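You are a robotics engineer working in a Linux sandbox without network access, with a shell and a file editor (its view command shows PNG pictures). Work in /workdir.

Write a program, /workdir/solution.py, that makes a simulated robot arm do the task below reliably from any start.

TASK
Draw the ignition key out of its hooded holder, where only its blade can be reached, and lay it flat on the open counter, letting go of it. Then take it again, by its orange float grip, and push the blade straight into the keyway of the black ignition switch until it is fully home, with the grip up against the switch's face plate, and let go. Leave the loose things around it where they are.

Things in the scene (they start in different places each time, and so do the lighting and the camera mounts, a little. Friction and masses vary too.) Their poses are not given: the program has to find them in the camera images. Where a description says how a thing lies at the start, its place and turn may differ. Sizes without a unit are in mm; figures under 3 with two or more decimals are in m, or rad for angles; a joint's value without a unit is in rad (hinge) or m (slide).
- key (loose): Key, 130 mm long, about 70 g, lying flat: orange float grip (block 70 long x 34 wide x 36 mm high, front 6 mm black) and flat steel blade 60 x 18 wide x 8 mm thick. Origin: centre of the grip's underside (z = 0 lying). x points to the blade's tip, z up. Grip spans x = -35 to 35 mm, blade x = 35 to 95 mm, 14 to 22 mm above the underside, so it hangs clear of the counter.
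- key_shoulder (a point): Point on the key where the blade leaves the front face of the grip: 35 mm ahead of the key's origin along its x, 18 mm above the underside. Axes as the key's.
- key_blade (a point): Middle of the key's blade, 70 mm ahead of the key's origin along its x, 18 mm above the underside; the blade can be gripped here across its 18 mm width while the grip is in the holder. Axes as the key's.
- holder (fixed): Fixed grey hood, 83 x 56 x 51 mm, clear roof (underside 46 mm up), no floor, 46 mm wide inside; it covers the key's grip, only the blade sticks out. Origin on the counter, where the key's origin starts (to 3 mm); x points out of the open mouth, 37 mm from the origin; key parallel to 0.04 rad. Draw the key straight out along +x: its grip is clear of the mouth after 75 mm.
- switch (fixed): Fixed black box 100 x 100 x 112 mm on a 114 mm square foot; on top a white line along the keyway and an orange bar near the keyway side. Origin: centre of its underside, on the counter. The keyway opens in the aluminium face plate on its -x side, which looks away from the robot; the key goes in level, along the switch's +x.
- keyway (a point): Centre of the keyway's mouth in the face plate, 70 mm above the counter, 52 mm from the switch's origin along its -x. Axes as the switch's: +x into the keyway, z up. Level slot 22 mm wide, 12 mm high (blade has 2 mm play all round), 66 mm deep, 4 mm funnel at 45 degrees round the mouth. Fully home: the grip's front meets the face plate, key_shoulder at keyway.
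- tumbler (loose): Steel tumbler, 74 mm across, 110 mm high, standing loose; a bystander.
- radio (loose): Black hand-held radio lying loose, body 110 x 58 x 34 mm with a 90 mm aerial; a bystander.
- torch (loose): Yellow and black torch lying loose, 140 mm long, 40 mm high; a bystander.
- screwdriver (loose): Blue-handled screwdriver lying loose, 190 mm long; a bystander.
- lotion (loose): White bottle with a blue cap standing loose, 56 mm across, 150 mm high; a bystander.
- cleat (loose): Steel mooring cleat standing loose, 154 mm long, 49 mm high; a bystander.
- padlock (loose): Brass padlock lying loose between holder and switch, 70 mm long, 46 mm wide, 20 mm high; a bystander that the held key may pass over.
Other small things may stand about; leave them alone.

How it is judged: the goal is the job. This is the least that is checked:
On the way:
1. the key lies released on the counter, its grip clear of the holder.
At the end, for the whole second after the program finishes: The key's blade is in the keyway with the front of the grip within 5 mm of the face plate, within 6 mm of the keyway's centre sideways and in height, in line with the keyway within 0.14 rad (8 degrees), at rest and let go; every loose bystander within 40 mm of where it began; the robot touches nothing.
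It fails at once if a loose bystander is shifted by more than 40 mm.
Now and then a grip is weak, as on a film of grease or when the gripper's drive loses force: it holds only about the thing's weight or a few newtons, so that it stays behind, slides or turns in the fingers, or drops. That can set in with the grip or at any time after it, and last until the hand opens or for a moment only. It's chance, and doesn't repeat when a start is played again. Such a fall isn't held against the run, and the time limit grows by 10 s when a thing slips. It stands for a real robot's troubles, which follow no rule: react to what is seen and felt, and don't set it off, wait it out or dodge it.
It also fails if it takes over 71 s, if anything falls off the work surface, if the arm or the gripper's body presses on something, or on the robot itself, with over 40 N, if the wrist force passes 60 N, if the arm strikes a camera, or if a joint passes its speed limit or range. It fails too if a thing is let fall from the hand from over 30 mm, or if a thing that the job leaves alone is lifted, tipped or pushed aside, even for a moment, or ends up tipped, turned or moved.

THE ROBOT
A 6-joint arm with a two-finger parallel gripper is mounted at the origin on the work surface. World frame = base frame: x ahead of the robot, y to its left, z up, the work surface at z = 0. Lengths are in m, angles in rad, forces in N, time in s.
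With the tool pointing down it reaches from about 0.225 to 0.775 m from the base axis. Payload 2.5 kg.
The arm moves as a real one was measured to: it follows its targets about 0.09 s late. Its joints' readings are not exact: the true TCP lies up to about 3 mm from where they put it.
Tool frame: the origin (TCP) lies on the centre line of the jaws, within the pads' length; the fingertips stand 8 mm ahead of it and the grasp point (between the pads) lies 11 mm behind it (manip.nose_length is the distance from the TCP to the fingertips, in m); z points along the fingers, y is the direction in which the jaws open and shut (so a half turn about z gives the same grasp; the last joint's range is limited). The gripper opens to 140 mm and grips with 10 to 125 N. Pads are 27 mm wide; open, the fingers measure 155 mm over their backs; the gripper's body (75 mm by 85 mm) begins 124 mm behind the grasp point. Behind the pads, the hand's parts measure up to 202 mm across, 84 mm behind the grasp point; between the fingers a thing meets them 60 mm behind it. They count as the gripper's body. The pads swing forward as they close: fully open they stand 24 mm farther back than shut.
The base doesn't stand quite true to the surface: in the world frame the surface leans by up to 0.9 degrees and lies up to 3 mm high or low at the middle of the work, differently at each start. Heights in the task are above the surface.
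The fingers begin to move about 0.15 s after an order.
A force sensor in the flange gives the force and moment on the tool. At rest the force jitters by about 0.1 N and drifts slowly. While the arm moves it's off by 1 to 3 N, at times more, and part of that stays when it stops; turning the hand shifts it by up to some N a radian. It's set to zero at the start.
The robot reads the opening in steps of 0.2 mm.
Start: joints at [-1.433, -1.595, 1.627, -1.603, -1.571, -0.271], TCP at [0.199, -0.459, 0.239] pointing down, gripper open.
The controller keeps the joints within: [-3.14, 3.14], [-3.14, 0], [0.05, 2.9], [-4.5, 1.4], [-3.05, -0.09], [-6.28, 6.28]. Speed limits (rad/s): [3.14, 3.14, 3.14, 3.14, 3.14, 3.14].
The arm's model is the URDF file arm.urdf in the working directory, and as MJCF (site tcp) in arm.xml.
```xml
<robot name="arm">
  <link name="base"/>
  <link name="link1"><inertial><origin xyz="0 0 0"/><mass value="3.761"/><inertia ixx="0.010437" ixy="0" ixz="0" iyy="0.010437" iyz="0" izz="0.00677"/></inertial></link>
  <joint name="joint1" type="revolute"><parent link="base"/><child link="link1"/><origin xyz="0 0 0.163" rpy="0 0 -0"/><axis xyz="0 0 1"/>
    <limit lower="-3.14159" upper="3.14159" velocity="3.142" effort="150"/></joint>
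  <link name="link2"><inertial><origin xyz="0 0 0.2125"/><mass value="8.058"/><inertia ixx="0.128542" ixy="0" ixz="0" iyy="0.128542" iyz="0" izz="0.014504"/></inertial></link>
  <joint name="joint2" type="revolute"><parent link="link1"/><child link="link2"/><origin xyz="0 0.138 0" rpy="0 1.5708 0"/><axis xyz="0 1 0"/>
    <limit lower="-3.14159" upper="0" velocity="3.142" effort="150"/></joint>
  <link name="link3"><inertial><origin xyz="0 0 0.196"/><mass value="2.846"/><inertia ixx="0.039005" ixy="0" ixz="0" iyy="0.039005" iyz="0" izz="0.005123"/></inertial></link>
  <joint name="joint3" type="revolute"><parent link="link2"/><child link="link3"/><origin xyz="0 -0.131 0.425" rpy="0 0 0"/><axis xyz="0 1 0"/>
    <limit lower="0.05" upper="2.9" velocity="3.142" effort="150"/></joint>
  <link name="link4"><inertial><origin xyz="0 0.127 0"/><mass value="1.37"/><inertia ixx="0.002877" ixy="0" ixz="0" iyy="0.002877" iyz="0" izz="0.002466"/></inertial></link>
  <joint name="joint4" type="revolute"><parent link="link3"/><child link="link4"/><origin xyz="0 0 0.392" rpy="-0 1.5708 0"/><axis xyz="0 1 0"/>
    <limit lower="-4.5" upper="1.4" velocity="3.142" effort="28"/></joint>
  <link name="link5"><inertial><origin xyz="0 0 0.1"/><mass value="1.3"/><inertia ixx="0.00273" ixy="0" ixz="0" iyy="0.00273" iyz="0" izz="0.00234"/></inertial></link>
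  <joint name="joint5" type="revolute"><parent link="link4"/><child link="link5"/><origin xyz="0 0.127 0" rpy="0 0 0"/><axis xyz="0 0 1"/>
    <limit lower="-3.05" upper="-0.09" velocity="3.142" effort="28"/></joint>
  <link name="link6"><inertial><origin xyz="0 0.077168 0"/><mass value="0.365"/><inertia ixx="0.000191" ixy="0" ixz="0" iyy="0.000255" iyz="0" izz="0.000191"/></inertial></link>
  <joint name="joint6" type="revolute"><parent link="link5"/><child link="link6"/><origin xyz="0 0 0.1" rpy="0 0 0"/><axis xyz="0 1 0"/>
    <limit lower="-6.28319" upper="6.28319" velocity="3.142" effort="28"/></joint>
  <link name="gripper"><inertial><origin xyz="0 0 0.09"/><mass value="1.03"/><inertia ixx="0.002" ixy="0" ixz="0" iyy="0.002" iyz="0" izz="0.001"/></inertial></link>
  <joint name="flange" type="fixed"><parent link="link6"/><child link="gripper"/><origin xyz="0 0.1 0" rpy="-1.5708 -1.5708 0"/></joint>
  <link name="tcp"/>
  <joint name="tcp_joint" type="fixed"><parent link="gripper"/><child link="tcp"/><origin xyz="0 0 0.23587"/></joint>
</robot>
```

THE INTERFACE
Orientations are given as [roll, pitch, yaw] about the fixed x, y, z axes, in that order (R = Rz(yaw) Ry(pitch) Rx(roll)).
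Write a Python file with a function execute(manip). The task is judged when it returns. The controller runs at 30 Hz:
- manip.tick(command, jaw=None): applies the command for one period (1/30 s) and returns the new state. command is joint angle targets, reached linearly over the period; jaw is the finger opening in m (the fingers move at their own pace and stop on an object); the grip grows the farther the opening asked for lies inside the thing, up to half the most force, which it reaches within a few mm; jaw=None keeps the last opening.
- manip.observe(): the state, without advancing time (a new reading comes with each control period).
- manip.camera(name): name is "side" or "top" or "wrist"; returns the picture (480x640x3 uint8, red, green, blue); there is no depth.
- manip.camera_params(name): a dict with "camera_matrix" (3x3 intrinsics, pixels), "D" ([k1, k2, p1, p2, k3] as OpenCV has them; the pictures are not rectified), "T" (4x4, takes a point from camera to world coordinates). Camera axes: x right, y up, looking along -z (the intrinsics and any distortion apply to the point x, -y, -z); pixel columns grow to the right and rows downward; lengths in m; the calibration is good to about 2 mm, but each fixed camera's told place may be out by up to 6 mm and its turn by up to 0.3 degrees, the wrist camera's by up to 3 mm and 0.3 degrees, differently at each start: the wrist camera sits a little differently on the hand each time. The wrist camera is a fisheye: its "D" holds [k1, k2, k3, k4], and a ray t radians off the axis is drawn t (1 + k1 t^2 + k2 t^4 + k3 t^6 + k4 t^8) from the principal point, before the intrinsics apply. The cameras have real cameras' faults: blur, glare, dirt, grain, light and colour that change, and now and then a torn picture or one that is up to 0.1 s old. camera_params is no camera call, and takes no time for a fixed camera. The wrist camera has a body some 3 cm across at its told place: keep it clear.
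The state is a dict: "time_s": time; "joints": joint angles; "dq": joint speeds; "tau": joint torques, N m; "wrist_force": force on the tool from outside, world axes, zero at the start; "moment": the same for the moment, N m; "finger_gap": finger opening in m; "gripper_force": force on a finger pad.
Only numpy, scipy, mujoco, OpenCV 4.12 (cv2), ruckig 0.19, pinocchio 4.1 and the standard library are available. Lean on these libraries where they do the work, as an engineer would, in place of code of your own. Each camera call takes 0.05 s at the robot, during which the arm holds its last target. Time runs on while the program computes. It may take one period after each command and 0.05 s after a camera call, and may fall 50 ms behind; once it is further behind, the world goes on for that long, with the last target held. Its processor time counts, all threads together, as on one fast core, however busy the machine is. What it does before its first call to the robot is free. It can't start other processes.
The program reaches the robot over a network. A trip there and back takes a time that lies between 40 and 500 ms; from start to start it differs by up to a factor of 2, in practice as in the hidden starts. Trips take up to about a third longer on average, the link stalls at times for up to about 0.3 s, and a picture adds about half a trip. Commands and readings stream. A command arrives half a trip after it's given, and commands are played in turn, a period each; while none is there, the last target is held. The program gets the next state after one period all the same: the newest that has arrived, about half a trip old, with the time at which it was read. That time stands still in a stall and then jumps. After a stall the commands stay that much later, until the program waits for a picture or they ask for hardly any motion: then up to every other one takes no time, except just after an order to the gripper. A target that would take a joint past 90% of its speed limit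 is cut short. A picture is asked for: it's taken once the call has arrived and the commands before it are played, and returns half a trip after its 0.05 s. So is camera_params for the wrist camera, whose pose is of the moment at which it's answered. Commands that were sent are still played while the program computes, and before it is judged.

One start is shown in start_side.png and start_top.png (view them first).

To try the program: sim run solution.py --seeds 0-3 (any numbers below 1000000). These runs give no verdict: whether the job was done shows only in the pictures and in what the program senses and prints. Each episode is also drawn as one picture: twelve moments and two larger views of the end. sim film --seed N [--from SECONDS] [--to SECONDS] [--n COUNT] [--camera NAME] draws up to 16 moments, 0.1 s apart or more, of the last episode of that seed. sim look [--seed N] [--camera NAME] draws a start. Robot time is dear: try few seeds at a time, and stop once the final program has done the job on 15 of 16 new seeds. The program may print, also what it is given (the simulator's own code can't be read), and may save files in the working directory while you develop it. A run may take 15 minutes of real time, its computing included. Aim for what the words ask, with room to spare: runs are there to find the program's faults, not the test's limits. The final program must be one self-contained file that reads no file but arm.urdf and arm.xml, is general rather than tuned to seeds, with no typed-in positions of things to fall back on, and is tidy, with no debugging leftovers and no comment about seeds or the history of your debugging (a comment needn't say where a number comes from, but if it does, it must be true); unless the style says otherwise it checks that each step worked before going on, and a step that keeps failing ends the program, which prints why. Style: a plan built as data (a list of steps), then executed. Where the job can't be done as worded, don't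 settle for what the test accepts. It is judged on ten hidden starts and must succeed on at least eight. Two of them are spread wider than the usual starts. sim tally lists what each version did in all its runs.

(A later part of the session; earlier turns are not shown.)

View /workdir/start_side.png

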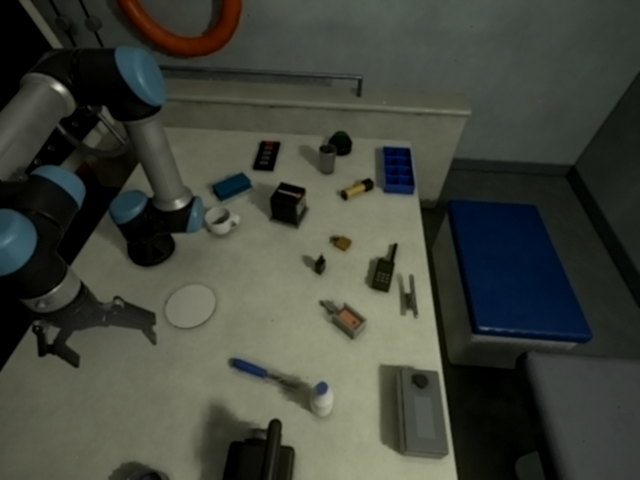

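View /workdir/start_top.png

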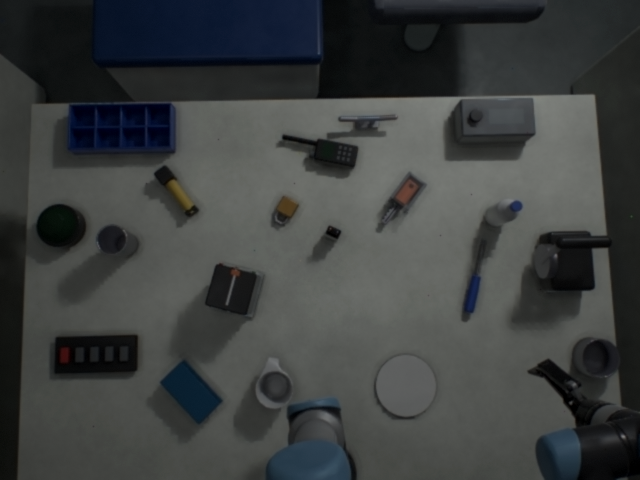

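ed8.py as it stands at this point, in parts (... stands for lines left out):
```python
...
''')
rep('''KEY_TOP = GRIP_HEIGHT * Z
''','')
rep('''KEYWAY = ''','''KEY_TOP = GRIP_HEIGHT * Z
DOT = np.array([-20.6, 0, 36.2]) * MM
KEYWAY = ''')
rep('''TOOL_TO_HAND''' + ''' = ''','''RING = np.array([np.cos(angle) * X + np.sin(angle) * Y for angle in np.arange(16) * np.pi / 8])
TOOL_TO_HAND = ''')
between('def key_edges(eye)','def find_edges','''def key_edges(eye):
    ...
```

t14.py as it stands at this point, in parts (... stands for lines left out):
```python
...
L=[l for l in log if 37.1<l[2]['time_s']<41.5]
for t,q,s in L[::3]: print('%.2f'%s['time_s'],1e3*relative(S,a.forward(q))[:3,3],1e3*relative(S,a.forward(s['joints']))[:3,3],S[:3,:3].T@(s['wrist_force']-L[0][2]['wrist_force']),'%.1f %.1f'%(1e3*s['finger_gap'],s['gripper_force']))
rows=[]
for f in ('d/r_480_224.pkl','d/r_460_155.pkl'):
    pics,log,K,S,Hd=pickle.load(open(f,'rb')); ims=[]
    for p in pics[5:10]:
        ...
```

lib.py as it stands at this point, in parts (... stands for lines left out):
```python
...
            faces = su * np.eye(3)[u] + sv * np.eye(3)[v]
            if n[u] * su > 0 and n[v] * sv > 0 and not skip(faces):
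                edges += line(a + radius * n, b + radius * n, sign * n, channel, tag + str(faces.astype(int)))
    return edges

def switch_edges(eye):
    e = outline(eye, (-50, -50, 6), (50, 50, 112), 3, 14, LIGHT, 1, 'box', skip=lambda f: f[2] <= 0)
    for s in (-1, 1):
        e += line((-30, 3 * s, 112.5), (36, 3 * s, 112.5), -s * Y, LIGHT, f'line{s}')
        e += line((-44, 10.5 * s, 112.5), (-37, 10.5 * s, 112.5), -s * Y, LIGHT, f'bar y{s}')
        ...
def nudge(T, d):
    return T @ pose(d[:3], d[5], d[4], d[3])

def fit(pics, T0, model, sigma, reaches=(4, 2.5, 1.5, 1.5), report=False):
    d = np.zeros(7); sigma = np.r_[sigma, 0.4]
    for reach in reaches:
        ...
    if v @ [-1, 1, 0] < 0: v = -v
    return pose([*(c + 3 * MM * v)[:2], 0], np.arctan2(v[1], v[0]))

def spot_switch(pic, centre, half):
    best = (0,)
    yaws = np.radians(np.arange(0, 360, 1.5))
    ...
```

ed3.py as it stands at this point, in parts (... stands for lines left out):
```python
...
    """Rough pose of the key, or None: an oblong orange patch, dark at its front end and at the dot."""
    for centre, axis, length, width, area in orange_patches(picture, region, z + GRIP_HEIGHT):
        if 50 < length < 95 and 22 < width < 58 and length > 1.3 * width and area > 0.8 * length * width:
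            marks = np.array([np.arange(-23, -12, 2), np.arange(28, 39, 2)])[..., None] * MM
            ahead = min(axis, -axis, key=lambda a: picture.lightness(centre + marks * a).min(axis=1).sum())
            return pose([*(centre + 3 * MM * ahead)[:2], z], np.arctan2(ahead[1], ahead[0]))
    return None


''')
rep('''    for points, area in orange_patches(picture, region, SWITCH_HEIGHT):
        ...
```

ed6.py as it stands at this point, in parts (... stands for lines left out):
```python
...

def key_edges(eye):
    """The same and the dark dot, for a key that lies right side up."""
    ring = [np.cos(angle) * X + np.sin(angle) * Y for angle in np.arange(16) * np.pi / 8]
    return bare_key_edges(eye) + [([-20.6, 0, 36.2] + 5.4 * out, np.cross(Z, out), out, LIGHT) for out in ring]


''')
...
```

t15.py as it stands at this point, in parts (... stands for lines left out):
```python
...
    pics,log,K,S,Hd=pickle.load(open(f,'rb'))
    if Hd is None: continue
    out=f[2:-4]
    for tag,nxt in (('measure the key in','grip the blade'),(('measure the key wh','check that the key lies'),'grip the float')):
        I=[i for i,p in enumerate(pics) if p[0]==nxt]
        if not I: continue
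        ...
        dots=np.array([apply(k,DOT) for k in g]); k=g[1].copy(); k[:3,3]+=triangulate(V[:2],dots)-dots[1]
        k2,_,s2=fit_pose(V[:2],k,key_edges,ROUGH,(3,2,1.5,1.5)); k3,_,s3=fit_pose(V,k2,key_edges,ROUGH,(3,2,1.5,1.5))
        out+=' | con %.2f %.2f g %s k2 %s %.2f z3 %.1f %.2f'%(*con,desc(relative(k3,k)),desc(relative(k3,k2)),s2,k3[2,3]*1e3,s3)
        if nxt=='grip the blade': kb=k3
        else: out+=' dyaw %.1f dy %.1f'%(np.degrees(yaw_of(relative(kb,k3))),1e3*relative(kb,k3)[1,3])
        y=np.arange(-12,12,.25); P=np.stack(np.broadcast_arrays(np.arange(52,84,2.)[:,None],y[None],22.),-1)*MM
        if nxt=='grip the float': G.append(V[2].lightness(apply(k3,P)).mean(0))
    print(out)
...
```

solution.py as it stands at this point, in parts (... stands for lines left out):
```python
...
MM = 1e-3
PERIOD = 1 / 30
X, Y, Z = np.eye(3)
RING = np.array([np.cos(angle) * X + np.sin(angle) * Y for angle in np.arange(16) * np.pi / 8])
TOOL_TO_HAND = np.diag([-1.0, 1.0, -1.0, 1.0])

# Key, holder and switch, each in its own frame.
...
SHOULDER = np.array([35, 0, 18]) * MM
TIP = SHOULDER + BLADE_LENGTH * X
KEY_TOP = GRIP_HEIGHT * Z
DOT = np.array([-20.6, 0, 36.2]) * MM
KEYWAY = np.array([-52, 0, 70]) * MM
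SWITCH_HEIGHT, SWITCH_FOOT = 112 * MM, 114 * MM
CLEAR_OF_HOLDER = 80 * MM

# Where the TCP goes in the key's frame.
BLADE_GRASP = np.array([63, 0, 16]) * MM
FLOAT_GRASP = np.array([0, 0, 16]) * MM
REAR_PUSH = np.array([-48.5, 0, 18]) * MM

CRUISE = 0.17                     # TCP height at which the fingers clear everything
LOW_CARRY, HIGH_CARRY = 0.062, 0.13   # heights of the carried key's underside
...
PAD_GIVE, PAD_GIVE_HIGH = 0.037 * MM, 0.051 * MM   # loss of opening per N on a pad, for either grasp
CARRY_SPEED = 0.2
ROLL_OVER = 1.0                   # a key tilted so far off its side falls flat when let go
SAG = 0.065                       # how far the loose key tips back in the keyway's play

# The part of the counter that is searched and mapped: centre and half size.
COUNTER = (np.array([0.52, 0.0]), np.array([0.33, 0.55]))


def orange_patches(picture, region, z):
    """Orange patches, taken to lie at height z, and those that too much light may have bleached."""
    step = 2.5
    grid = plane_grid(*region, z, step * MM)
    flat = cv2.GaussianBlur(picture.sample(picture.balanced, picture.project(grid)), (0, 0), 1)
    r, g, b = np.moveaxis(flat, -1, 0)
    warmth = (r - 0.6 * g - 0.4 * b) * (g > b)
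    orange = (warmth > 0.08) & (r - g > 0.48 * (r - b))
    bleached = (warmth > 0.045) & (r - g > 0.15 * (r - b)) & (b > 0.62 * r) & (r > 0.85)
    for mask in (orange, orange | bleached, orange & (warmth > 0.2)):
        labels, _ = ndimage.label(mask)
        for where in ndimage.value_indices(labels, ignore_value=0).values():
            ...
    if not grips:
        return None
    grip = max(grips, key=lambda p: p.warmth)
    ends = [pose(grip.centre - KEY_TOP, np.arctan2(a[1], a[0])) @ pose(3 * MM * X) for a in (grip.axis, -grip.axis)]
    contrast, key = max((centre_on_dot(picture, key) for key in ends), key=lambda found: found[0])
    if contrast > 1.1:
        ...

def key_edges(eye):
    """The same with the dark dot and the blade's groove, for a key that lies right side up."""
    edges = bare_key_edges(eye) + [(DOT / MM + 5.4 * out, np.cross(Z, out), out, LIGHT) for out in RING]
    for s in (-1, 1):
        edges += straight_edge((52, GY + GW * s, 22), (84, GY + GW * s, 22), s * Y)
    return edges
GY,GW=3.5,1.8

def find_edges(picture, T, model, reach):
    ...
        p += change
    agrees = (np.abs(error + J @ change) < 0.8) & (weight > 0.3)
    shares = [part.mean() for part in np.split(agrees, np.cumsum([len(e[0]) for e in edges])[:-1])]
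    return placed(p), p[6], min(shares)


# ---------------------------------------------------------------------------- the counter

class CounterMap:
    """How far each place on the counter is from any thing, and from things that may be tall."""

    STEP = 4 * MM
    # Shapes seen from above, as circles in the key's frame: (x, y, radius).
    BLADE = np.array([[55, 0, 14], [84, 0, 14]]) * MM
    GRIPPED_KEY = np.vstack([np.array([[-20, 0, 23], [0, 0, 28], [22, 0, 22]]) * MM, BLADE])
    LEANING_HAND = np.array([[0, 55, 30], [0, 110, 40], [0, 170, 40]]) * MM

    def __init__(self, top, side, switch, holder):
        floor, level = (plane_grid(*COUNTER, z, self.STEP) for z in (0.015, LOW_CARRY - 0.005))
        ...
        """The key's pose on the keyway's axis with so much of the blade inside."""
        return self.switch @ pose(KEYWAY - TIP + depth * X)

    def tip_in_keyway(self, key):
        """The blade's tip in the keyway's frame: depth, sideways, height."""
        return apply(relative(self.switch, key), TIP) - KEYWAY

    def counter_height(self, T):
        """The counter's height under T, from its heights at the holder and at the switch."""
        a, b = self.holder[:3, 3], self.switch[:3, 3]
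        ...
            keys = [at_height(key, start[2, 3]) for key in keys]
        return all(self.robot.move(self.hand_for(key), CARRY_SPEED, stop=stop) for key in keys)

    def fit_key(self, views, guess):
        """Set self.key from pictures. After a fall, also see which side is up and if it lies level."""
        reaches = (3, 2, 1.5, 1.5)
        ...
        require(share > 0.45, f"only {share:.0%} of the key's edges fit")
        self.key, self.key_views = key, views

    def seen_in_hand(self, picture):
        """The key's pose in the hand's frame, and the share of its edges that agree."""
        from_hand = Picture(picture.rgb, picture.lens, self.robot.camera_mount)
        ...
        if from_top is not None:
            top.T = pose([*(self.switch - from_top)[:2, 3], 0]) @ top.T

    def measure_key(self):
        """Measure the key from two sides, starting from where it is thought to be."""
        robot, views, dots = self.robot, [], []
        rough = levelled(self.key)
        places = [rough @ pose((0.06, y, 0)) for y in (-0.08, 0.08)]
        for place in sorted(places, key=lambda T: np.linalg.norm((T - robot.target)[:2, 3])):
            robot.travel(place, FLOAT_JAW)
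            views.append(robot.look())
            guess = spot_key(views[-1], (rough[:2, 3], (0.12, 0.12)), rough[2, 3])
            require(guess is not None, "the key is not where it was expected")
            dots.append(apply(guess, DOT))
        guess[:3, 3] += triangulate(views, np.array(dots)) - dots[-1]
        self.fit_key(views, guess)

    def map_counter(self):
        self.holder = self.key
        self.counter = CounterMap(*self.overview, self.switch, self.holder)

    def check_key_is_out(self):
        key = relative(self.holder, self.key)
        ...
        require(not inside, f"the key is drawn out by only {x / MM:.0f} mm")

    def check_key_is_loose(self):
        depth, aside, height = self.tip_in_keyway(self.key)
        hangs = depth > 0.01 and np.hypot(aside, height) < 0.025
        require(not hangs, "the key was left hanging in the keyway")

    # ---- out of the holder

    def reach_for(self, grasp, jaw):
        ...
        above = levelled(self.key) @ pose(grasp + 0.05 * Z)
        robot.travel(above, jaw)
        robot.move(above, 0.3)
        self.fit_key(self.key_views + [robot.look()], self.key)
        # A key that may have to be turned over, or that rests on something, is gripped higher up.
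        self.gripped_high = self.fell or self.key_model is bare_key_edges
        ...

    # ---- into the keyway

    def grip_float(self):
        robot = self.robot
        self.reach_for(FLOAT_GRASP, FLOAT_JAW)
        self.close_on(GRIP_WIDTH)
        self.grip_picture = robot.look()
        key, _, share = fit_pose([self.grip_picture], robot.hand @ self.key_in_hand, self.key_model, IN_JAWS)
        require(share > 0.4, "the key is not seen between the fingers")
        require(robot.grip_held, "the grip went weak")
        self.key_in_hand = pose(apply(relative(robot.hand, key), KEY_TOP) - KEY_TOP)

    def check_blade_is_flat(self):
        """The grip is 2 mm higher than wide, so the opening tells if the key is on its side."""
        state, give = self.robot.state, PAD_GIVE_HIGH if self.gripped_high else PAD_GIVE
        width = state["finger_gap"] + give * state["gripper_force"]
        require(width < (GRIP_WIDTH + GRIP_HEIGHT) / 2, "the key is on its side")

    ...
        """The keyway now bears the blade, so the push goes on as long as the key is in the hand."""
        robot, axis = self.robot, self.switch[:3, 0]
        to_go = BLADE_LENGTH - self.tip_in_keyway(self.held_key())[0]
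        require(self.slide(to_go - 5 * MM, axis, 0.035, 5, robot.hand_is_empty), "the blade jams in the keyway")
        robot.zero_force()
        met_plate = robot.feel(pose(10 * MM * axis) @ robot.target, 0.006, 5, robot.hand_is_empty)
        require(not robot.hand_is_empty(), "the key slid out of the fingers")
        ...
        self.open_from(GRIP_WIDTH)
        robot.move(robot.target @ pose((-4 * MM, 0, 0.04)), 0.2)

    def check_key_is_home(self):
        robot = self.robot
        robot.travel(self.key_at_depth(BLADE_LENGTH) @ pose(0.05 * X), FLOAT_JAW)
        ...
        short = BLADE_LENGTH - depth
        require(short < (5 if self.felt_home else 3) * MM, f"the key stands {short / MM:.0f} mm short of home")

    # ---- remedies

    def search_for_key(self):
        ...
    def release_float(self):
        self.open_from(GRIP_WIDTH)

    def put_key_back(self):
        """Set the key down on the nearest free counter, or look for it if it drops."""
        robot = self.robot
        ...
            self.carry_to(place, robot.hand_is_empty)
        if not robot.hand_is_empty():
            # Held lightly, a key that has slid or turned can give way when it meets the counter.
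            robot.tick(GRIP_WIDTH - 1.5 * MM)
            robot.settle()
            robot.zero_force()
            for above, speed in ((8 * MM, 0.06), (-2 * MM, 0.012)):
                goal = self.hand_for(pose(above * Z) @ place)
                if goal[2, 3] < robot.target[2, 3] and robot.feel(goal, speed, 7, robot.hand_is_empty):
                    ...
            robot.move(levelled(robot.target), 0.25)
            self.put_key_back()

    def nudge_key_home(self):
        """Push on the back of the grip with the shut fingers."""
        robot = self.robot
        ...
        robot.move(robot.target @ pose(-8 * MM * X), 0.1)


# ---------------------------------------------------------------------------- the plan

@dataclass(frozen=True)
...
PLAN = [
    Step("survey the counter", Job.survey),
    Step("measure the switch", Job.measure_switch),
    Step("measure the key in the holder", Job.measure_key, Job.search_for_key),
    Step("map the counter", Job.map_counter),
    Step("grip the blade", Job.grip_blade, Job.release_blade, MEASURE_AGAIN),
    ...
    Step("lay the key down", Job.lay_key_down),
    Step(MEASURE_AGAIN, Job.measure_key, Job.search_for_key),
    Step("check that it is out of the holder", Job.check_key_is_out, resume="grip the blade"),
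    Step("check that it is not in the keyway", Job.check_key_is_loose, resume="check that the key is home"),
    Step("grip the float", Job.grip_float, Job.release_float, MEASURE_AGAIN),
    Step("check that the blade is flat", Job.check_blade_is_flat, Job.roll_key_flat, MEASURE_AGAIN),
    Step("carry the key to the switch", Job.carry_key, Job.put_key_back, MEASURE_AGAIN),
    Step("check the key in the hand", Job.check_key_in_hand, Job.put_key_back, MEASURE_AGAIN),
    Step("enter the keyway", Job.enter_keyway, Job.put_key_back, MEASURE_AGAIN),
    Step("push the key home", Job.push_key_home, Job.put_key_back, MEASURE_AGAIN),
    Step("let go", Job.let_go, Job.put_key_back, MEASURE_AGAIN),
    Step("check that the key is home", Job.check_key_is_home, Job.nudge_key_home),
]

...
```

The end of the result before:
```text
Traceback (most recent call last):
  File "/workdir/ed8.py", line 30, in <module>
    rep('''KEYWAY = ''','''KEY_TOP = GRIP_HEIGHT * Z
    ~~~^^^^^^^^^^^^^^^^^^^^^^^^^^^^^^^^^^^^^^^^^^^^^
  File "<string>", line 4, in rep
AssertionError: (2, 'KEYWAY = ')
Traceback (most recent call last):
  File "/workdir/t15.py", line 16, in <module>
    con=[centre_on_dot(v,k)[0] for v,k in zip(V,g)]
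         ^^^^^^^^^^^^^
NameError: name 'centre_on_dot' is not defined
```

```bash
cd /workdir; python3 - <<'E'
t=open('ed8.py').read()
t=t.replace("rep('''KEYWAY = ''','''KEY_TOP","rep('''KEYWAY = np''','''KEY_TOP").replace("* MM\nKEYWAY = ''')","* MM\nKEYWAY = np''')")
open('ed8.py','w').write(t)
E
python3 ed8.py && python3 t15.py
```

```text
r_343_259 | con 1.38 1.47 g [-0.6 -0.7 -1.8  1.6] k2 [-0.2 -0.3 -0.5  0.1] 0.73 z3 6.9 0.74 | con 2.11 1.98 g [-0.3 -1.  -2.6  0.7] k2 [-0.  -0.4 -0.9 -0.1] 0.90 z3 6.7 0.89 dyaw 0.7 dy 3.0
r_378_328 | con 1.37 1.37 g [ 0.3 -0.8 -1.4  0.8] k2 [ 0.3 -0.8 -0.3  0.1] 0.80 z3 3.6 0.75 | con 1.89 1.96 g [ 1.1 -0.3 -1.4  2. ] k2 [ 0.3 -0.4  0.6  0. ] 0.96 z3 2.0 0.93 dyaw 0.3 dy 3.0
r_391_249 | con 1.19 1.17 g [-0.1 -1.8 -0.6  3.2] k2 [ 0.  -0.6 -0.1  0.2] 0.89 z3 5.7 0.89 | con 1.97 1.81 g [-0.3 -0.7  0.3  0.6] k2 [-0.  -0.3  0.4 -0.1] 0.98 z3 3.4 0.93 dyaw -0.6 dy -0.3
r_396_302 | con 1.39 1.39 g [ 0.9 -0.3 -0.4  0.8] k2 [ 0.1 -0.6  0.4  0.1] 0.89 z3 0.6 0.89 | con 1.95 2.01 g [ 0.7  0.6 -0.4  2.7] k2 [ 0.2 -0.3  0.7 -0.1] 0.94 z3 1.3 0.99 dyaw 0.9 dy 3.7
r_420_261 | con 1.22 1.13 g [1.3 0.7 0.6 2.8] k2 [-0.2 -0.4  0.   0. ] 0.81 z3 2.4 0.80 | con 1.72 1.57 g [ 0.4 -1.5 -1.6 -1.3] k2 [-0.  -0.3  0.  -0. ] 0.95 z3 2.7 0.94 dyaw 1.3 dy 0.7
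r_425_135 | con 1.37 1.38 g [-0.6 -1.2 -1.9 -0.3] k2 [-0.2 -0.7 -0.9  0. ] 0.80 z3 4.2 0.80 | con 1.86 1.98 g [ 0.  -1.4 -1.5 -0.4] k2 [-0.1 -0.6 -0.5 -0.1] 0.90 z3 4.0 0.82 dyaw 0.7 dy 2.8
r_425_205 | con 1.23 1.25 g [1.1 0.3 1.9 0.6] k2 [-0.1 -0.1  0.3 -0.1] 0.83 z3 -1.5 0.81 | con 1.91 1.98 g [ 0.1 -0.1  1.6  0.7] k2 [-0.  -0.1  0.  -0.1] 0.96 z3 -1.2 0.98 dyaw -0.3 dy 1.3
r_444_200 | con 1.06 1.16 g [ 0.5 -2.4 -3.6  0.5] k2 [-0.2 -0.4 -0.2  0. ] 0.80 z3 3.5 0.80 | con 1.82 1.90 g [-0.6 -2.  -2.2 -2.2] k2 [-0.  -0.5 -0.1 -0. ] 0.99 z3 3.2 0.90 dyaw -0.6 dy -1.9
r_448_248 | con 1.33 1.41 g [ 0.5 -0.8 -2.8  2.3] k2 [ 0.1 -0.6 -0.3 -0. ] 0.80 z3 0.5 0.80 | con 2.06 1.78 g [-0.7 -0.9 -0.5  1.6] k2 [-0.  -0.4 -0.3 -0.1] 0.98 z3 -0.7 0.99 dyaw 0.0 dy 1.8
r_460_155 | con 1.16 1.21 g [-0.7 -1.5 -3.4 -0.8] k2 [ 0.1 -0.4 -0.3  0.1] 0.80 z3 7.0 0.80 | con 1.88 2.06 g [-0.1 -1.5  0.3 -0.3] k2 [ 0.  -0.3  0.  -0. ] 0.99 z3 5.6 0.99 dyaw -1.1 dy -2.0
r_480_224 | con 0.98 1.11 g [ 2.8 -4.4 10.6  4.3] k2 [-0.6 -0.1  1.3  0.3] 0.40 z3 4.3 0.45 | con 1.68 1.79 g [-0.2 -1.9  1.1 -1.3] k2 [-0.  -0.5 -0.7 -0.1] 0.92 z3 3.5 0.87 dyaw 4.5 dy 3.1
r_485_240 | con 1.10 1.16 g [-0.3 -0.8 -1.9  3.5] k2 [ 0.1 -0.3 -0.4  0.2] 0.82 z3 -1.5 0.80 | con 2.05 1.40 g [-0.3 -1.2 -1.4  0.8] k2 [-0.1 -0.4 -0.5  0. ] 0.99 z3 -2.3 0.98 dyaw 0.8 dy 1.4
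r_509_176 | con 1.41 1.42 g [ 0.2 -1.5 -1.7  0.5] k2 [-0.1 -0.6 -0.1  0.1] 0.99 z3 1.8 0.95 | con 2.05 2.02 g [ 0.3 -1.2  0.4  0.4] k2 [ 0.1 -0.6  0.5  0.1] 0.93 z3 1.5 0.96 dyaw 0.0 dy 2.2
r_510_88 | con 1.33 1.38 g [ 0.  -0.5 -0.3 -0. ] k2 [ 0.1 -0.2 -0.2  0. ] 0.80 z3 8.9 0.80
r_516_160 | con 1.33 1.32 g [-0.2 -0.4  1.3  1.9] k2 [-0.1 -0.4 -0.1  0. ] 0.92 z3 1.2 0.89 | con 1.92 1.93 g [ 0.1 -0.4  2.1 -0.5] k2 [ 0.1 -0.2  0.4 -0.1] 0.99 z3 0.2 0.99 dyaw -0.2 dy 0.1
r_561_201 | con 1.22 1.26 g [-0.3 -1.9  0.6 -0.1] k2 [ 0.1 -0.7 -0.2  0. ] 0.81 z3 -1.5 0.81 | con 1.62 1.49 g [-0.5  1.3 -1.   6.3] k2 [ 0.  -0.6 -0.2  0. ] 0.95 z3 -1.4 0.92 dyaw -0.1 dy 1.1
[np.float64(3.75), np.float64(4.0), np.float64(4.0), np.float64(4.25), np.float64(3.75), np.float64(3.75), np.float64(3.75), np.float64(3.75), np.float64(3.5), np.float64(3.75), np.float64(3.75), np.float64(3.75), np.float64(4.5), np.float64(4.0), np.float64(4.0)]
[[-12.  -11.  -10.   -9.   -8.   -7.   -6.   -5.   -4.   -3.   -2.   -1.    0.    1.    2.    3.    4.    5.    6.    7.    8.    9.   10.   11. ]
 [ 48.6  47.8  46.7  45.7  42.9  40.1  41.1  45.   50.   53.9  57.6  60.3  60.2  56.8  49.8  40.8  38.6  43.9  52.5  59.3  61.4  59.3  61.4  69.5]]
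```

```bash
cd /workdir; sed -i 's/^GY,GW=3.5,1.8/GY,GW=4,1.9/' solution.py; cat > t16.py <<'E'
from solution import *
import pickle,sys
np.set_printoptions(precision=1,suppress=True,linewidth=200)
def desc(T): return np.r_[T[:3,3]*1e3,np.degrees(yaw_of(T))]
pics,log,K,S,Hd=pickle.load(open('d/r_480_224.pkl','rb'))
V=[Picture(*p[2:5]) for p in pics[5:8]]
g=[spot_key(v,(Hd[:2,3],(.12,.12))) for v in V[:2]]; print([desc(k) for k in g],desc(S))
for v in V[:2]: print([(p.centre*1e3,int(p.length),int(p.width),int(p.area),round(p.warmth,2)) for p in orange_patches(v,(Hd[:2,3],(.12,.12)),.036)])
best=(0,)
for dy in (-8,-4,0,4,8):
  for yaw in (-.06,0,.06):
    k,_,s=fit_pose(V[:2],at_height(g[1],.003)@pose((0,dy*MM,0),yaw),key_edges,ROUGH,(3,2,1.5,1.5)); print(dy,yaw,desc(k),'%.2f'%s)
    if s>best[0]: best=(s,k)
k=best[1]; R=[]
for v in V:
    u=v.project(apply(k,(.03,0,.03))).astype(int); z=6; sl=np.s_[u[1]-45:u[1]+45,u[0]-24:u[0]+24]
    im=cv2.resize(v.rgb[sl][...,::-1],None,fx=z,fy=z,interpolation=cv2.INTER_CUBIC)
    P,px,n,w,ch=find_edges(v,k,key_edges,1.5)
    for a_,b,ww in zip(v.project(apply(k,P)),px,w):
        f_=lambda q:tuple(((q-u+[24,45]+.5)*z).astype(int).tolist())
        cv2.circle(im,f_(a_),1,(255,0,0),-1)
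        if ww>.3: cv2.circle(im,f_(b),1,(0,255,0),-1)
    R+=[im,cv2.cvtColor(np.clip(cv2.resize(v.channels[sl][...,1],None,fx=z,fy=z,interpolation=cv2.INTER_CUBIC)*500+50,0,255).astype(np.uint8),cv2.COLOR_GRAY2BGR)]
cv2.imwrite('m.png',np.hstack(R))
E
python3 t16.py
```

View /workdir/m.png

```text
[array([ 589.8, -214.5,   -0. ,  -40.5]), array([ 586.3, -214.7,   -0. ,  139.1])] [ 480.   224.6    5.4 -165.4]
[(array([ 587.5, -212.6,   36. ]), 58, 28, 1681, np.float32(0.29)), (array([ 587.5, -212.6,   36. ]), 58, 28, 1681, np.float32(0.29)), (array([ 585.2, -207.9,   36. ]), 39, 14, 593, np.float32(0.29))]
[(array([ 589.7, -212.4,   36. ]), 59, 27, 1675, np.float32(0.29)), (array([ 589.7, -212.4,   36. ]), 59, 27, 1675, np.float32(0.29)), (array([ 587.3, -208. ,   36. ]), 39, 14, 587, np.float32(0.29))]
-8 -0.06 [ 588.  -212.5    3.   130.9] 0.75
-8 0 [ 589.1 -205.4  -20.8  139. ] 0.58
-8 0.06 [ 586.  -214.     3.3  137.4] 0.77
-4 -0.06 [ 586.  -214.1    3.2  137.3] 0.77
-4 0 [ 586.  -214.1    3.2  137.4] 0.77
-4 0.06 [ 586.  -214.     3.3  137.4] 0.79
0 -0.06 [ 585.9 -214.1    3.3  137.3] 0.77
0 0 [ 585.9 -214.1    3.3  137.4] 0.77
0 0.06 [ 586.  -214.     3.3  137.4] 0.79
4 -0.06 [ 585.9 -214.1    3.2  137.3] 0.77
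4 0 [ 585.9 -214.1    3.2  137.4] 0.77
4 0.06 [ 586.  -214.     3.3  137.5] 0.79
8 -0.06 [ 585.9 -214.1    3.2  137.3] 0.77
8 0 [ 585.9 -214.1    3.3  137.4] 0.77
8 0.06 [ 585.  -215.5    3.7  141.4] 0.63
```

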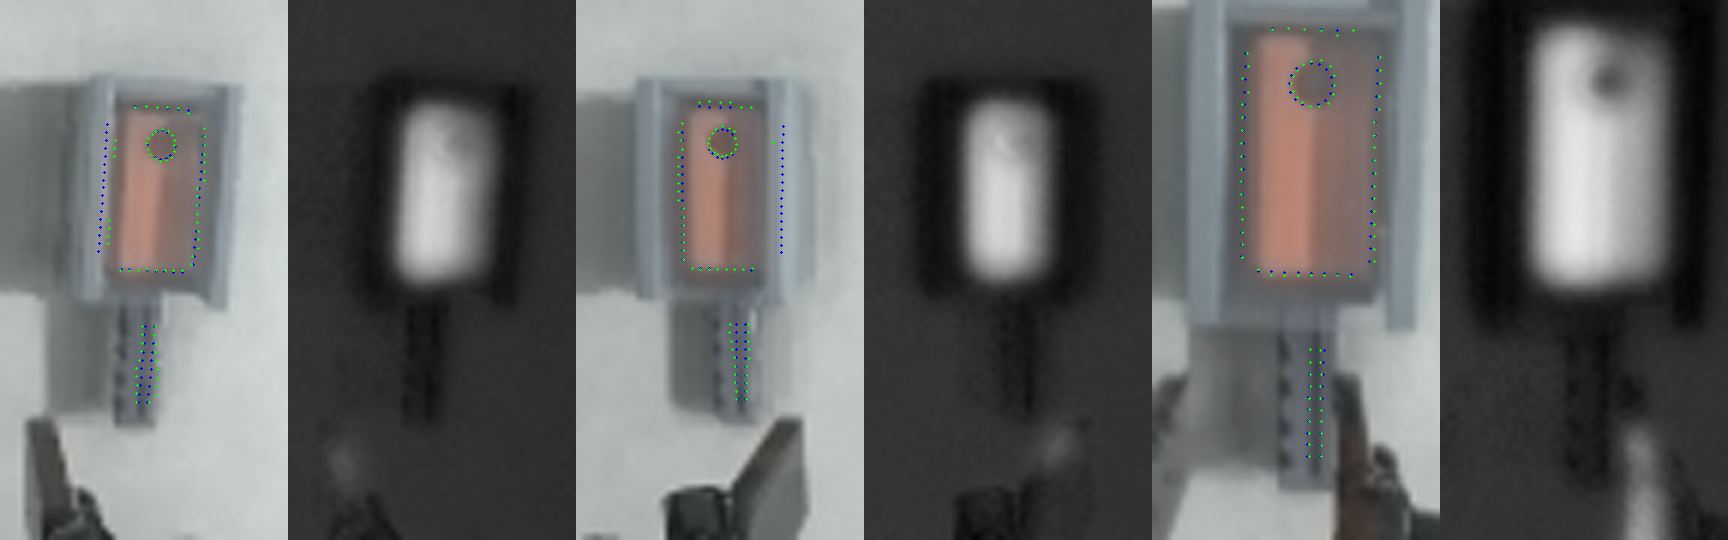

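```bash
cd /workdir; cat > ed9.py <<'E'
exec(open('edlib.py').read())
between('''    ends = [pose(grip.centre''','def spot_switch','''    marks = np.array([np.arange(-23, -12, 2), np.arange(28, 39, 2)])[..., None] * MM
    ahead = min(grip.axis, -grip.axis, key=lambda a: picture.lightness(grip.centre + marks * a).min(axis=1).sum())
    return pose(grip.centre - KEY_TOP + 3 * MM * ahead, np.arctan2(ahead[1], ahead[0]))


''')
rep('''    orange = (warmth > 0.08) & (r - g > 0.48 * (r - b))
''','''    hue = r - g > 0.48 * (r - b)
''')
rep("    for mask in (orange, orange | bleached, orange & (warmth > 0.2)):","""    shaded, lit, bright = (hue & (warmth > least) for least in (0.08 * (g + 0.15), 0.08, 0.2))
    for mask in (lit, shaded, bright, lit | bleached):""")
rep('''Orange patches, taken to lie at height z, and those that too much light may have bleached."""''','''Orange patches, taken to lie at height z, cut out in several ways to suit different light."""''')
rep("(52, GY + GW * s, 22), (84, GY + GW * s, 22)","(52, 4 + 1.9 * s, 22), (84, 4 + 1.9 * s, 22)")
rep("GY,GW=4,1.9\n","\n")
rep("    return edges\n\n\n\ndef find_edges","    return edges\n\n\ndef find_edges") if "    return edges\n\n\n\ndef find_edges" in s else None
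rep('''DOT = np.array([-20.6, 0, 36.2]) * MM
''','')
rep('''RING = np.array([np.cos(angle) * X + np.sin(angle) * Y for angle in np.arange(16) * np.pi / 8])
''','')
rep('''    edges = bare_key_edges(eye) + [(DOT / MM + 5.4 * out, np.cross(Z, out), out, LIGHT) for out in RING]
''','''    ring = [np.cos(angle) * X + np.sin(angle) * Y for angle in np.arange(16) * np.pi / 8]
    edges = bare_key_edges(eye) + [([-20.6, 0, 36.2] + 5.4 * out, np.cross(Z, out), out, LIGHT) for out in ring]
''')
rep('''    return placed(p), p[6], min(shares)
''','''    return placed(p), p[6], min(shares)


def best_fit(pictures, guesses, model, spread):
    """Pose and share of agreeing edges from the first guess that fits well, or else the best."""
    best = None, -1
    for guess in guesses:
        T, _, share = fit_pose(pictures, guess, model, spread)
        if share > best[1]:
            best = T, share
        if share > 0.78:
            break
    return best
''')
rep("reaches=(4, 2.5, 1.5, 1.5)","reaches=(3.5, 2.5, 1.5, 1.5)")
between('    def fit_key(self','    def seen_in_hand','''    def fit_key(self, views, guesses):
        """Set self.key from pictures. After a fall, also see which side is up and if it lies level."""
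        if self.fell:
            dotted, bare = (best_fit(views, guesses, model, ASKEW) for model in (key_edges, bare_key_edges))
            self.key_model = key_edges if dotted[1] > bare[1] - 0.15 else bare_key_edges
            key, share = dotted if self.key_model is key_edges else bare
            level = abs(key[2, 3] - self.counter_height(key)) < 4 * MM and key[2, 2] > np.cos(0.08)
            if level or self.counter.is_free(key, 0):
                guesses, self.fell = [at_height(levelled(key, KEY_TOP), self.counter_height(key))], False
        if not self.fell:
            key, share = best_fit(views, guesses, self.key_model, ROUGH if self.key_model is key_edges else ON_COUNTER)
            key = levelled(key, KEY_TOP)
        require(share > 0.55, f"only {share:.0%} of the key's edges fit")
        self.key, self.key_views = key, views

''')
rep("self.fit_key(self.key_views + [robot.look()], self.key)","self.fit_key(self.key_views + [robot.look()], [self.key])")
between("    def measure_key(self)","    def map_counter",'''    def measure_key(self):
        """Measure the key from two sides, starting from where it is thought to be."""
        robot, views, sightings = self.robot, [], []
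        rough = levelled(self.key)
        places = [rough @ pose((0.06, y, 0)) for y in (-0.08, 0.08)]
        for place in sorted(places, key=lambda T: np.linalg.norm((T - robot.target)[:2, 3])):
            robot.travel(place, FLOAT_JAW)
            views.append(robot.look())
            sightings.append(spot_key(views[-1], (rough[:2, 3], (0.12, 0.12)), rough[2, 3]))
            require(sightings[-1] is not None, "the key is not where it was expected")
        tops = np.array([apply(key, KEY_TOP) for key in sightings])
        guess = pose(tops.mean(axis=0) - KEY_TOP, yaw_of(sightings[-1]))
        raised = pose(triangulate(views, tops) - KEY_TOP, yaw_of(guess))
        turned = guess @ pose(-6 * MM * X, np.pi)
        self.fit_key(views, [guess, raised, guess @ pose(5 * MM * Y), guess @ pose(-5 * MM * Y), turned])
        require(abs(wrap(yaw_of(self.key) - yaw_of(rough))) < np.pi / 2, "the key points the other way")

''')
# gentler put-down
rep('''            robot.tick(GRIP_WIDTH - 1.5 * MM)''','''            robot.tick(GRIP_WIDTH - 0.7 * MM)''')
rep("((8 * MM, 0.06), (-2 * MM, 0.012))","((32 * MM, 0.08), (4 * MM, 0.02), (-2 * MM, 0.01))")
# regrip on the spot
between("    def grip_float(self)","    def check_blade_is_flat",'''    def grip_float(self):
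        self.reach_for(FLOAT_GRASP, FLOAT_JAW)
        self.close_on(GRIP_WIDTH)

    def locate_key_in_hand(self):
        """The jaws have centred the key, so seeing it there shows the camera's sideways error."""
        robot = self.robot
        self.grip_picture = robot.look()
        key, _, share = fit_pose([self.grip_picture], robot.hand @ self.key_in_hand, self.key_model, IN_JAWS)
        require(share > 0.45, "the key is not seen between the fingers")
        require(robot.grip_held, "the grip went weak")
        self.key_in_hand = pose(apply(relative(robot.hand, key), KEY_TOP) - KEY_TOP)

''')
rep('''    def put_key_back(self):''','''    def regrip_float(self):
        self.open_from(GRIP_WIDTH)
        self.close_on(GRIP_WIDTH)

    def put_key_back(self):''')
rep('''    Step("check that the blade is flat"''','''    Step("locate the key in the hand", Job.locate_key_in_hand, Job.regrip_float),
    Step("check that the blade is flat"''')
# hanging key
rep('''SAG = 0.065                       # how far the loose key tips back in the keyway's play
''','')
rep('''REAR_PUSH = np.array([-48.5, 0, 18]) * MM
''','')
rep('''SWITCH_HEIGHT, ''','''KEYWAY_PLAY, FUNNEL = 2 * MM, 4 * MM
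SWITCH_HEIGHT, ''')
rep('''    def tip_in_keyway(self''','''    def key_hanging_at(self, depth):
        """The same for a key that is let go, and tips back as far as the keyway's play allows."""
        held = np.clip(depth, 0.015, BLADE_LENGTH) - FUNNEL
        pivot = KEYWAY + FUNNEL * X - KEYWAY_PLAY * Z
        return self.switch @ pose(pivot, pitch=-2 * KEYWAY_PLAY / held) @ pose(held * X - TIP)

    def tip_in_keyway(self''')
between("    def check_key_is_home(self)","    # ---- remedies",'''    def see_key_in_keyway(self):
        robot, home = self.robot, self.key_hanging_at(BLADE_LENGTH)
        robot.travel(levelled(home) @ pose(0.05 * X), FLOAT_JAW)
        picture = robot.look()
        rough = spot_key(picture, (home[:2, 3], (0.12, 0.12)), home[2, 3])
        require(rough is not None, "the key is not seen at the switch")
        depth = BLADE_LENGTH + relative(home, rough)[0, 3]
        guesses = [self.key_hanging_at(depth + shift * MM) for shift in (0, 6, -6)]
        key, share = best_fit([picture], guesses, self.key_model, IN_KEYWAY)
        require(share > 0.5 and self.is_in_keyway(key), "the key is not seen in the keyway")
        self.key = key

    def check_key_is_home(self):
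        short = BLADE_LENGTH - self.tip_in_keyway(self.key)[0]
        require(short < (5 if self.felt_home else 3) * MM, f"the key stands {short / MM:.0f} mm short of home")

''')
between("        depth, aside, height = self.tip_in_keyway(self.key)\n        hangs","    # ---- out of the holder",'''        require(not self.is_in_keyway(self.key), "the key was left hanging in the keyway")

''')
rep('''    def counter_height(self''','''    def is_in_keyway(self, key):
        depth, aside, height = self.tip_in_keyway(key)
        return depth > 0.012 and abs(aside) < 0.008 and abs(height) < 0.025

    def counter_height(self''')
between("    def nudge_key_home","# ---------------------------------------------------------------------------- the plan",'''    def regrip_in_keyway(self):
        """Take the hanging key by its float again and bring it level."""
        robot = self.robot
        depth = self.tip_in_keyway(self.key)[0]
        grasp = self.key @ pose(FLOAT_GRASP + 3 * MM * Z)
        robot.travel(grasp, FLOAT_JAW)
        self.descend(grasp, FLOAT_JAW)
        self.key_in_hand = relative(robot.target, self.key)
        self.close_on(GRIP_WIDTH)
        aside = (apply(relative(self.switch, self.key), KEY_TOP) - KEYWAY)[1]
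        robot.move(self.hand_for(self.key_at_depth(depth) @ pose(aside * Y)), 0.08)
        robot.settle()


''')
rep('''resume="check that the key is home"),
    Step("grip the float"''','''resume="see the key in the keyway"),
    Step("grip the float"''')
rep('''    Step("check that the key is home", Job.check_key_is_home, Job.nudge_key_home),''','''    Step("see the key in the keyway", Job.see_key_in_keyway, Job.search_for_key, MEASURE_AGAIN),
    Step("check that the key is home", Job.check_key_is_home, Job.regrip_in_keyway, "push the key home"),''')
rep('''        require(self.slide(to_go - 5 * MM, axis, 0.035, 5, robot.hand_is_empty), "the blade jams in the keyway")
''','''        free = self.slide(max(to_go - 5 * MM, 0), axis, 0.035, 5, robot.hand_is_empty)
        require(free, "the blade jams in the keyway")
''')
rep('''"check that the key is home"),\n''' if False else "Step(\"measure the key in the holder\"","Step(\"measure the key in the holder\"")
done()
E
python3 ed9.py; cat > t15.py <<'E'
from solution import *
import solution as s, pickle,glob,sys,time
np.set_printoptions(precision=1,suppress=True,linewidth=200)
def desc(T): return np.r_[T[:3,3]*1e3,np.degrees(yaw_of(T))]
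class R:
    def travel(s,*a): pass
    def look(s): return s.V.pop(0)
    target=np.eye(4)
for f in sorted(glob.glob('d/r_*')):
    pics,log,K,S,Hd=pickle.load(open(f,'rb'))
    if Hd is None: continue
    out=f[2:-4]
    for nxt in ('grip the blade','grip the float'):
        I=[i for i,p in enumerate(pics) if p[0]==nxt]
        if not I: continue
        V=[Picture(*p[2:5]) for p in pics[I[0]-2:I[0]+1]]
        r=R(); r.V=V[:2]; j=Job(r); j.key=at_height(pics[I[0]][5],0); t=time.time()
        try:
            j.measure_key(); k2=j.key; s2=fit_pose(V[:2],k2,key_edges,ROUGH)[2]; j.fit_key(V,[k2]); k3=j.key; s3=fit_pose(V,k3,key_edges,ROUGH)[2]
        except StepFailed as e: out+=' FAIL '+str(e); continue
        out+=' | %s %.2f z3 %.1f %.2f t%.2f'%(desc(relative(k3,k2)),s2,k3[2,3]*1e3,s3,time.time()-t)
        if nxt=='grip the blade': kb=k3
        else: out+=' dyaw %.1f dy %.1f'%(np.degrees(yaw_of(relative(kb,k3))),1e3*relative(kb,k3)[1,3])
    print(out)
E
python3 t15.py; python3 t11.py | head -3
```

```text
r_343_259 | [-0.2 -0.4 -0.6  0.1] 0.73 z3 7.1 0.73 t0.35 | [ 0.  -0.3 -0.8 -0. ] 0.90 z3 6.7 0.88 t0.21 dyaw 0.7 dy 3.4
r_378_328 | [ 0.3 -0.6 -0.3  0.1] 0.77 z3 3.5 0.76 t0.32 | [ 0.3 -0.4  0.6  0.1] 0.96 z3 2.0 0.87 t0.20 dyaw 0.3 dy 3.8
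r_391_249 | [-0.  -0.5 -0.1  0.1] 0.83 z3 5.6 0.88 t0.21 | [ 0.  -0.3  0.2 -0.1] 0.98 z3 3.5 0.96 t0.21 dyaw -0.8 dy 0.4
r_396_302 | [ 0.2 -0.5  0.5  0. ] 0.89 z3 0.5 0.89 t0.21 | [ 0.2 -0.4  0.6 -0.1] 0.93 z3 1.3 0.99 t0.21 dyaw 0.8 dy 4.6
r_420_261 | [-0.2 -0.3 -0.1  0.1] 0.81 z3 2.4 0.80 t0.20 | [-0.  -0.1 -0.  -0. ] 0.94 z3 2.7 0.92 t0.21 dyaw 1.3 dy 1.3
r_425_135 | [-0.1 -0.4 -0.8  0.1] 0.80 z3 4.0 0.80 t0.20 | [-0.  -0.5 -0.5  0. ] 0.88 z3 3.8 0.85 t0.20 dyaw 0.7 dy 3.4
r_425_205 | [-0.1 -0.2  0.3 -0. ] 0.85 z3 -1.5 0.83 t0.20 | [-0.  -0.3  0.  -0.1] 0.98 z3 -1.2 0.98 t0.20 dyaw -0.2 dy 2.0
r_444_200 | [-0.2 -0.3 -0.2  0. ] 0.80 z3 3.5 0.80 t0.21 | [-0.1 -0.3 -0.1 -0.1] 0.99 z3 3.1 0.92 t0.21 dyaw -0.6 dy -1.3
r_448_248 | [ 0.  -0.4 -0.3 -0. ] 0.80 z3 0.5 0.80 t0.21 | [-0.  -0.4 -0.3 -0. ] 0.99 z3 -0.7 0.98 t0.20 dyaw 0.0 dy 2.4
r_460_155 | [ 0.1 -0.3 -0.3  0. ] 0.80 z3 6.8 0.80 t0.20 | [-0.  -0.2 -0.1 -0.1] 0.99 z3 5.6 0.98 t0.20 dyaw -1.2 dy -1.7
r_480_224 | [-0.  -0.4 -1.   0.2] 0.77 z3 4.2 0.77 t0.33 | [ 0.  -0.4 -1.1 -0. ] 0.93 z3 3.4 0.87 t0.20 dyaw 1.2 dy 2.1
r_485_240 | [ 0.  -0.2 -0.2  0.3] 0.83 z3 -1.7 0.80 t0.21 | [-0.1 -0.3 -0.4 -0. ] 0.99 z3 -2.4 0.98 t0.23 dyaw 0.8 dy 1.8
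r_509_176 | [-0.1 -0.5 -0.2  0. ] 0.90 z3 1.8 0.90 t0.20 | [ 0.1 -0.4  0.5  0.1] 0.94 z3 1.4 0.96 t0.19 dyaw -0.0 dy 2.6
r_510_88 | [ 0.1 -0.2 -0.3  0. ] 0.80 z3 8.8 0.80 t0.20
r_516_160 | [-0.1 -0.3 -0.1 -0. ] 0.90 z3 1.2 0.90 t0.22 | [ 0.  -0.3  0.3 -0.1] 0.99 z3 0.2 0.99 t0.23 dyaw -0.2 dy 0.9
r_561_201 | [ 0.1 -0.6 -0.2  0.1] 0.81 z3 -1.5 0.81 t0.14 | [ 0.  -0.4  0.1 -0.2] 0.98 z3 -1.5 0.89 t0.16 dyaw -0.0 dy 1.8
1 ...---. ....... | 2 ....... ....... | 3 ....-.. ....... | 4 ....... ....... | 5 ....-.. ....... | 6 .....-. ....... | 7 ....... ....... | 8 ....... ....... | 9 ...---. ....... | 10 ....... ....... | 11 ...---. ....... | 12 ....-.. ....... | 13 ....... ....... | 14 ....-.. ....... | 15 ....... ....... | 16 ...---. ....... | 17 ....... ....... | 18 ....-.. ....... | 19 ....... ....... | 20 ....... ....... | 21 ....... ....... | 22 ....... ....... | 23 ....--. ....... | 24 ....-.. ....... | 25 ...---. ....... | 26 ....... ....... | 27 ....... ....... | 28 ....... ....... | < 320 [484. 137.] >29 ....X.. ....... | 30 ....... ....... | 31 ....... ....... | 32 ....... ....... | 33 ....... ....... | 34 ....... ....... | 35 ....... ....... | 36 ....... ....... | 
d/r_343_259.pkl T....... S....... S....... S....... K....... K....... L....... L....-.. L....... L....... L....... L....... L....-.. L....-.. 
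d/r_378_328.pkl T....... S....... S....... S....... K....... K....... L....... L....... L....... L....... L....... L.......
```

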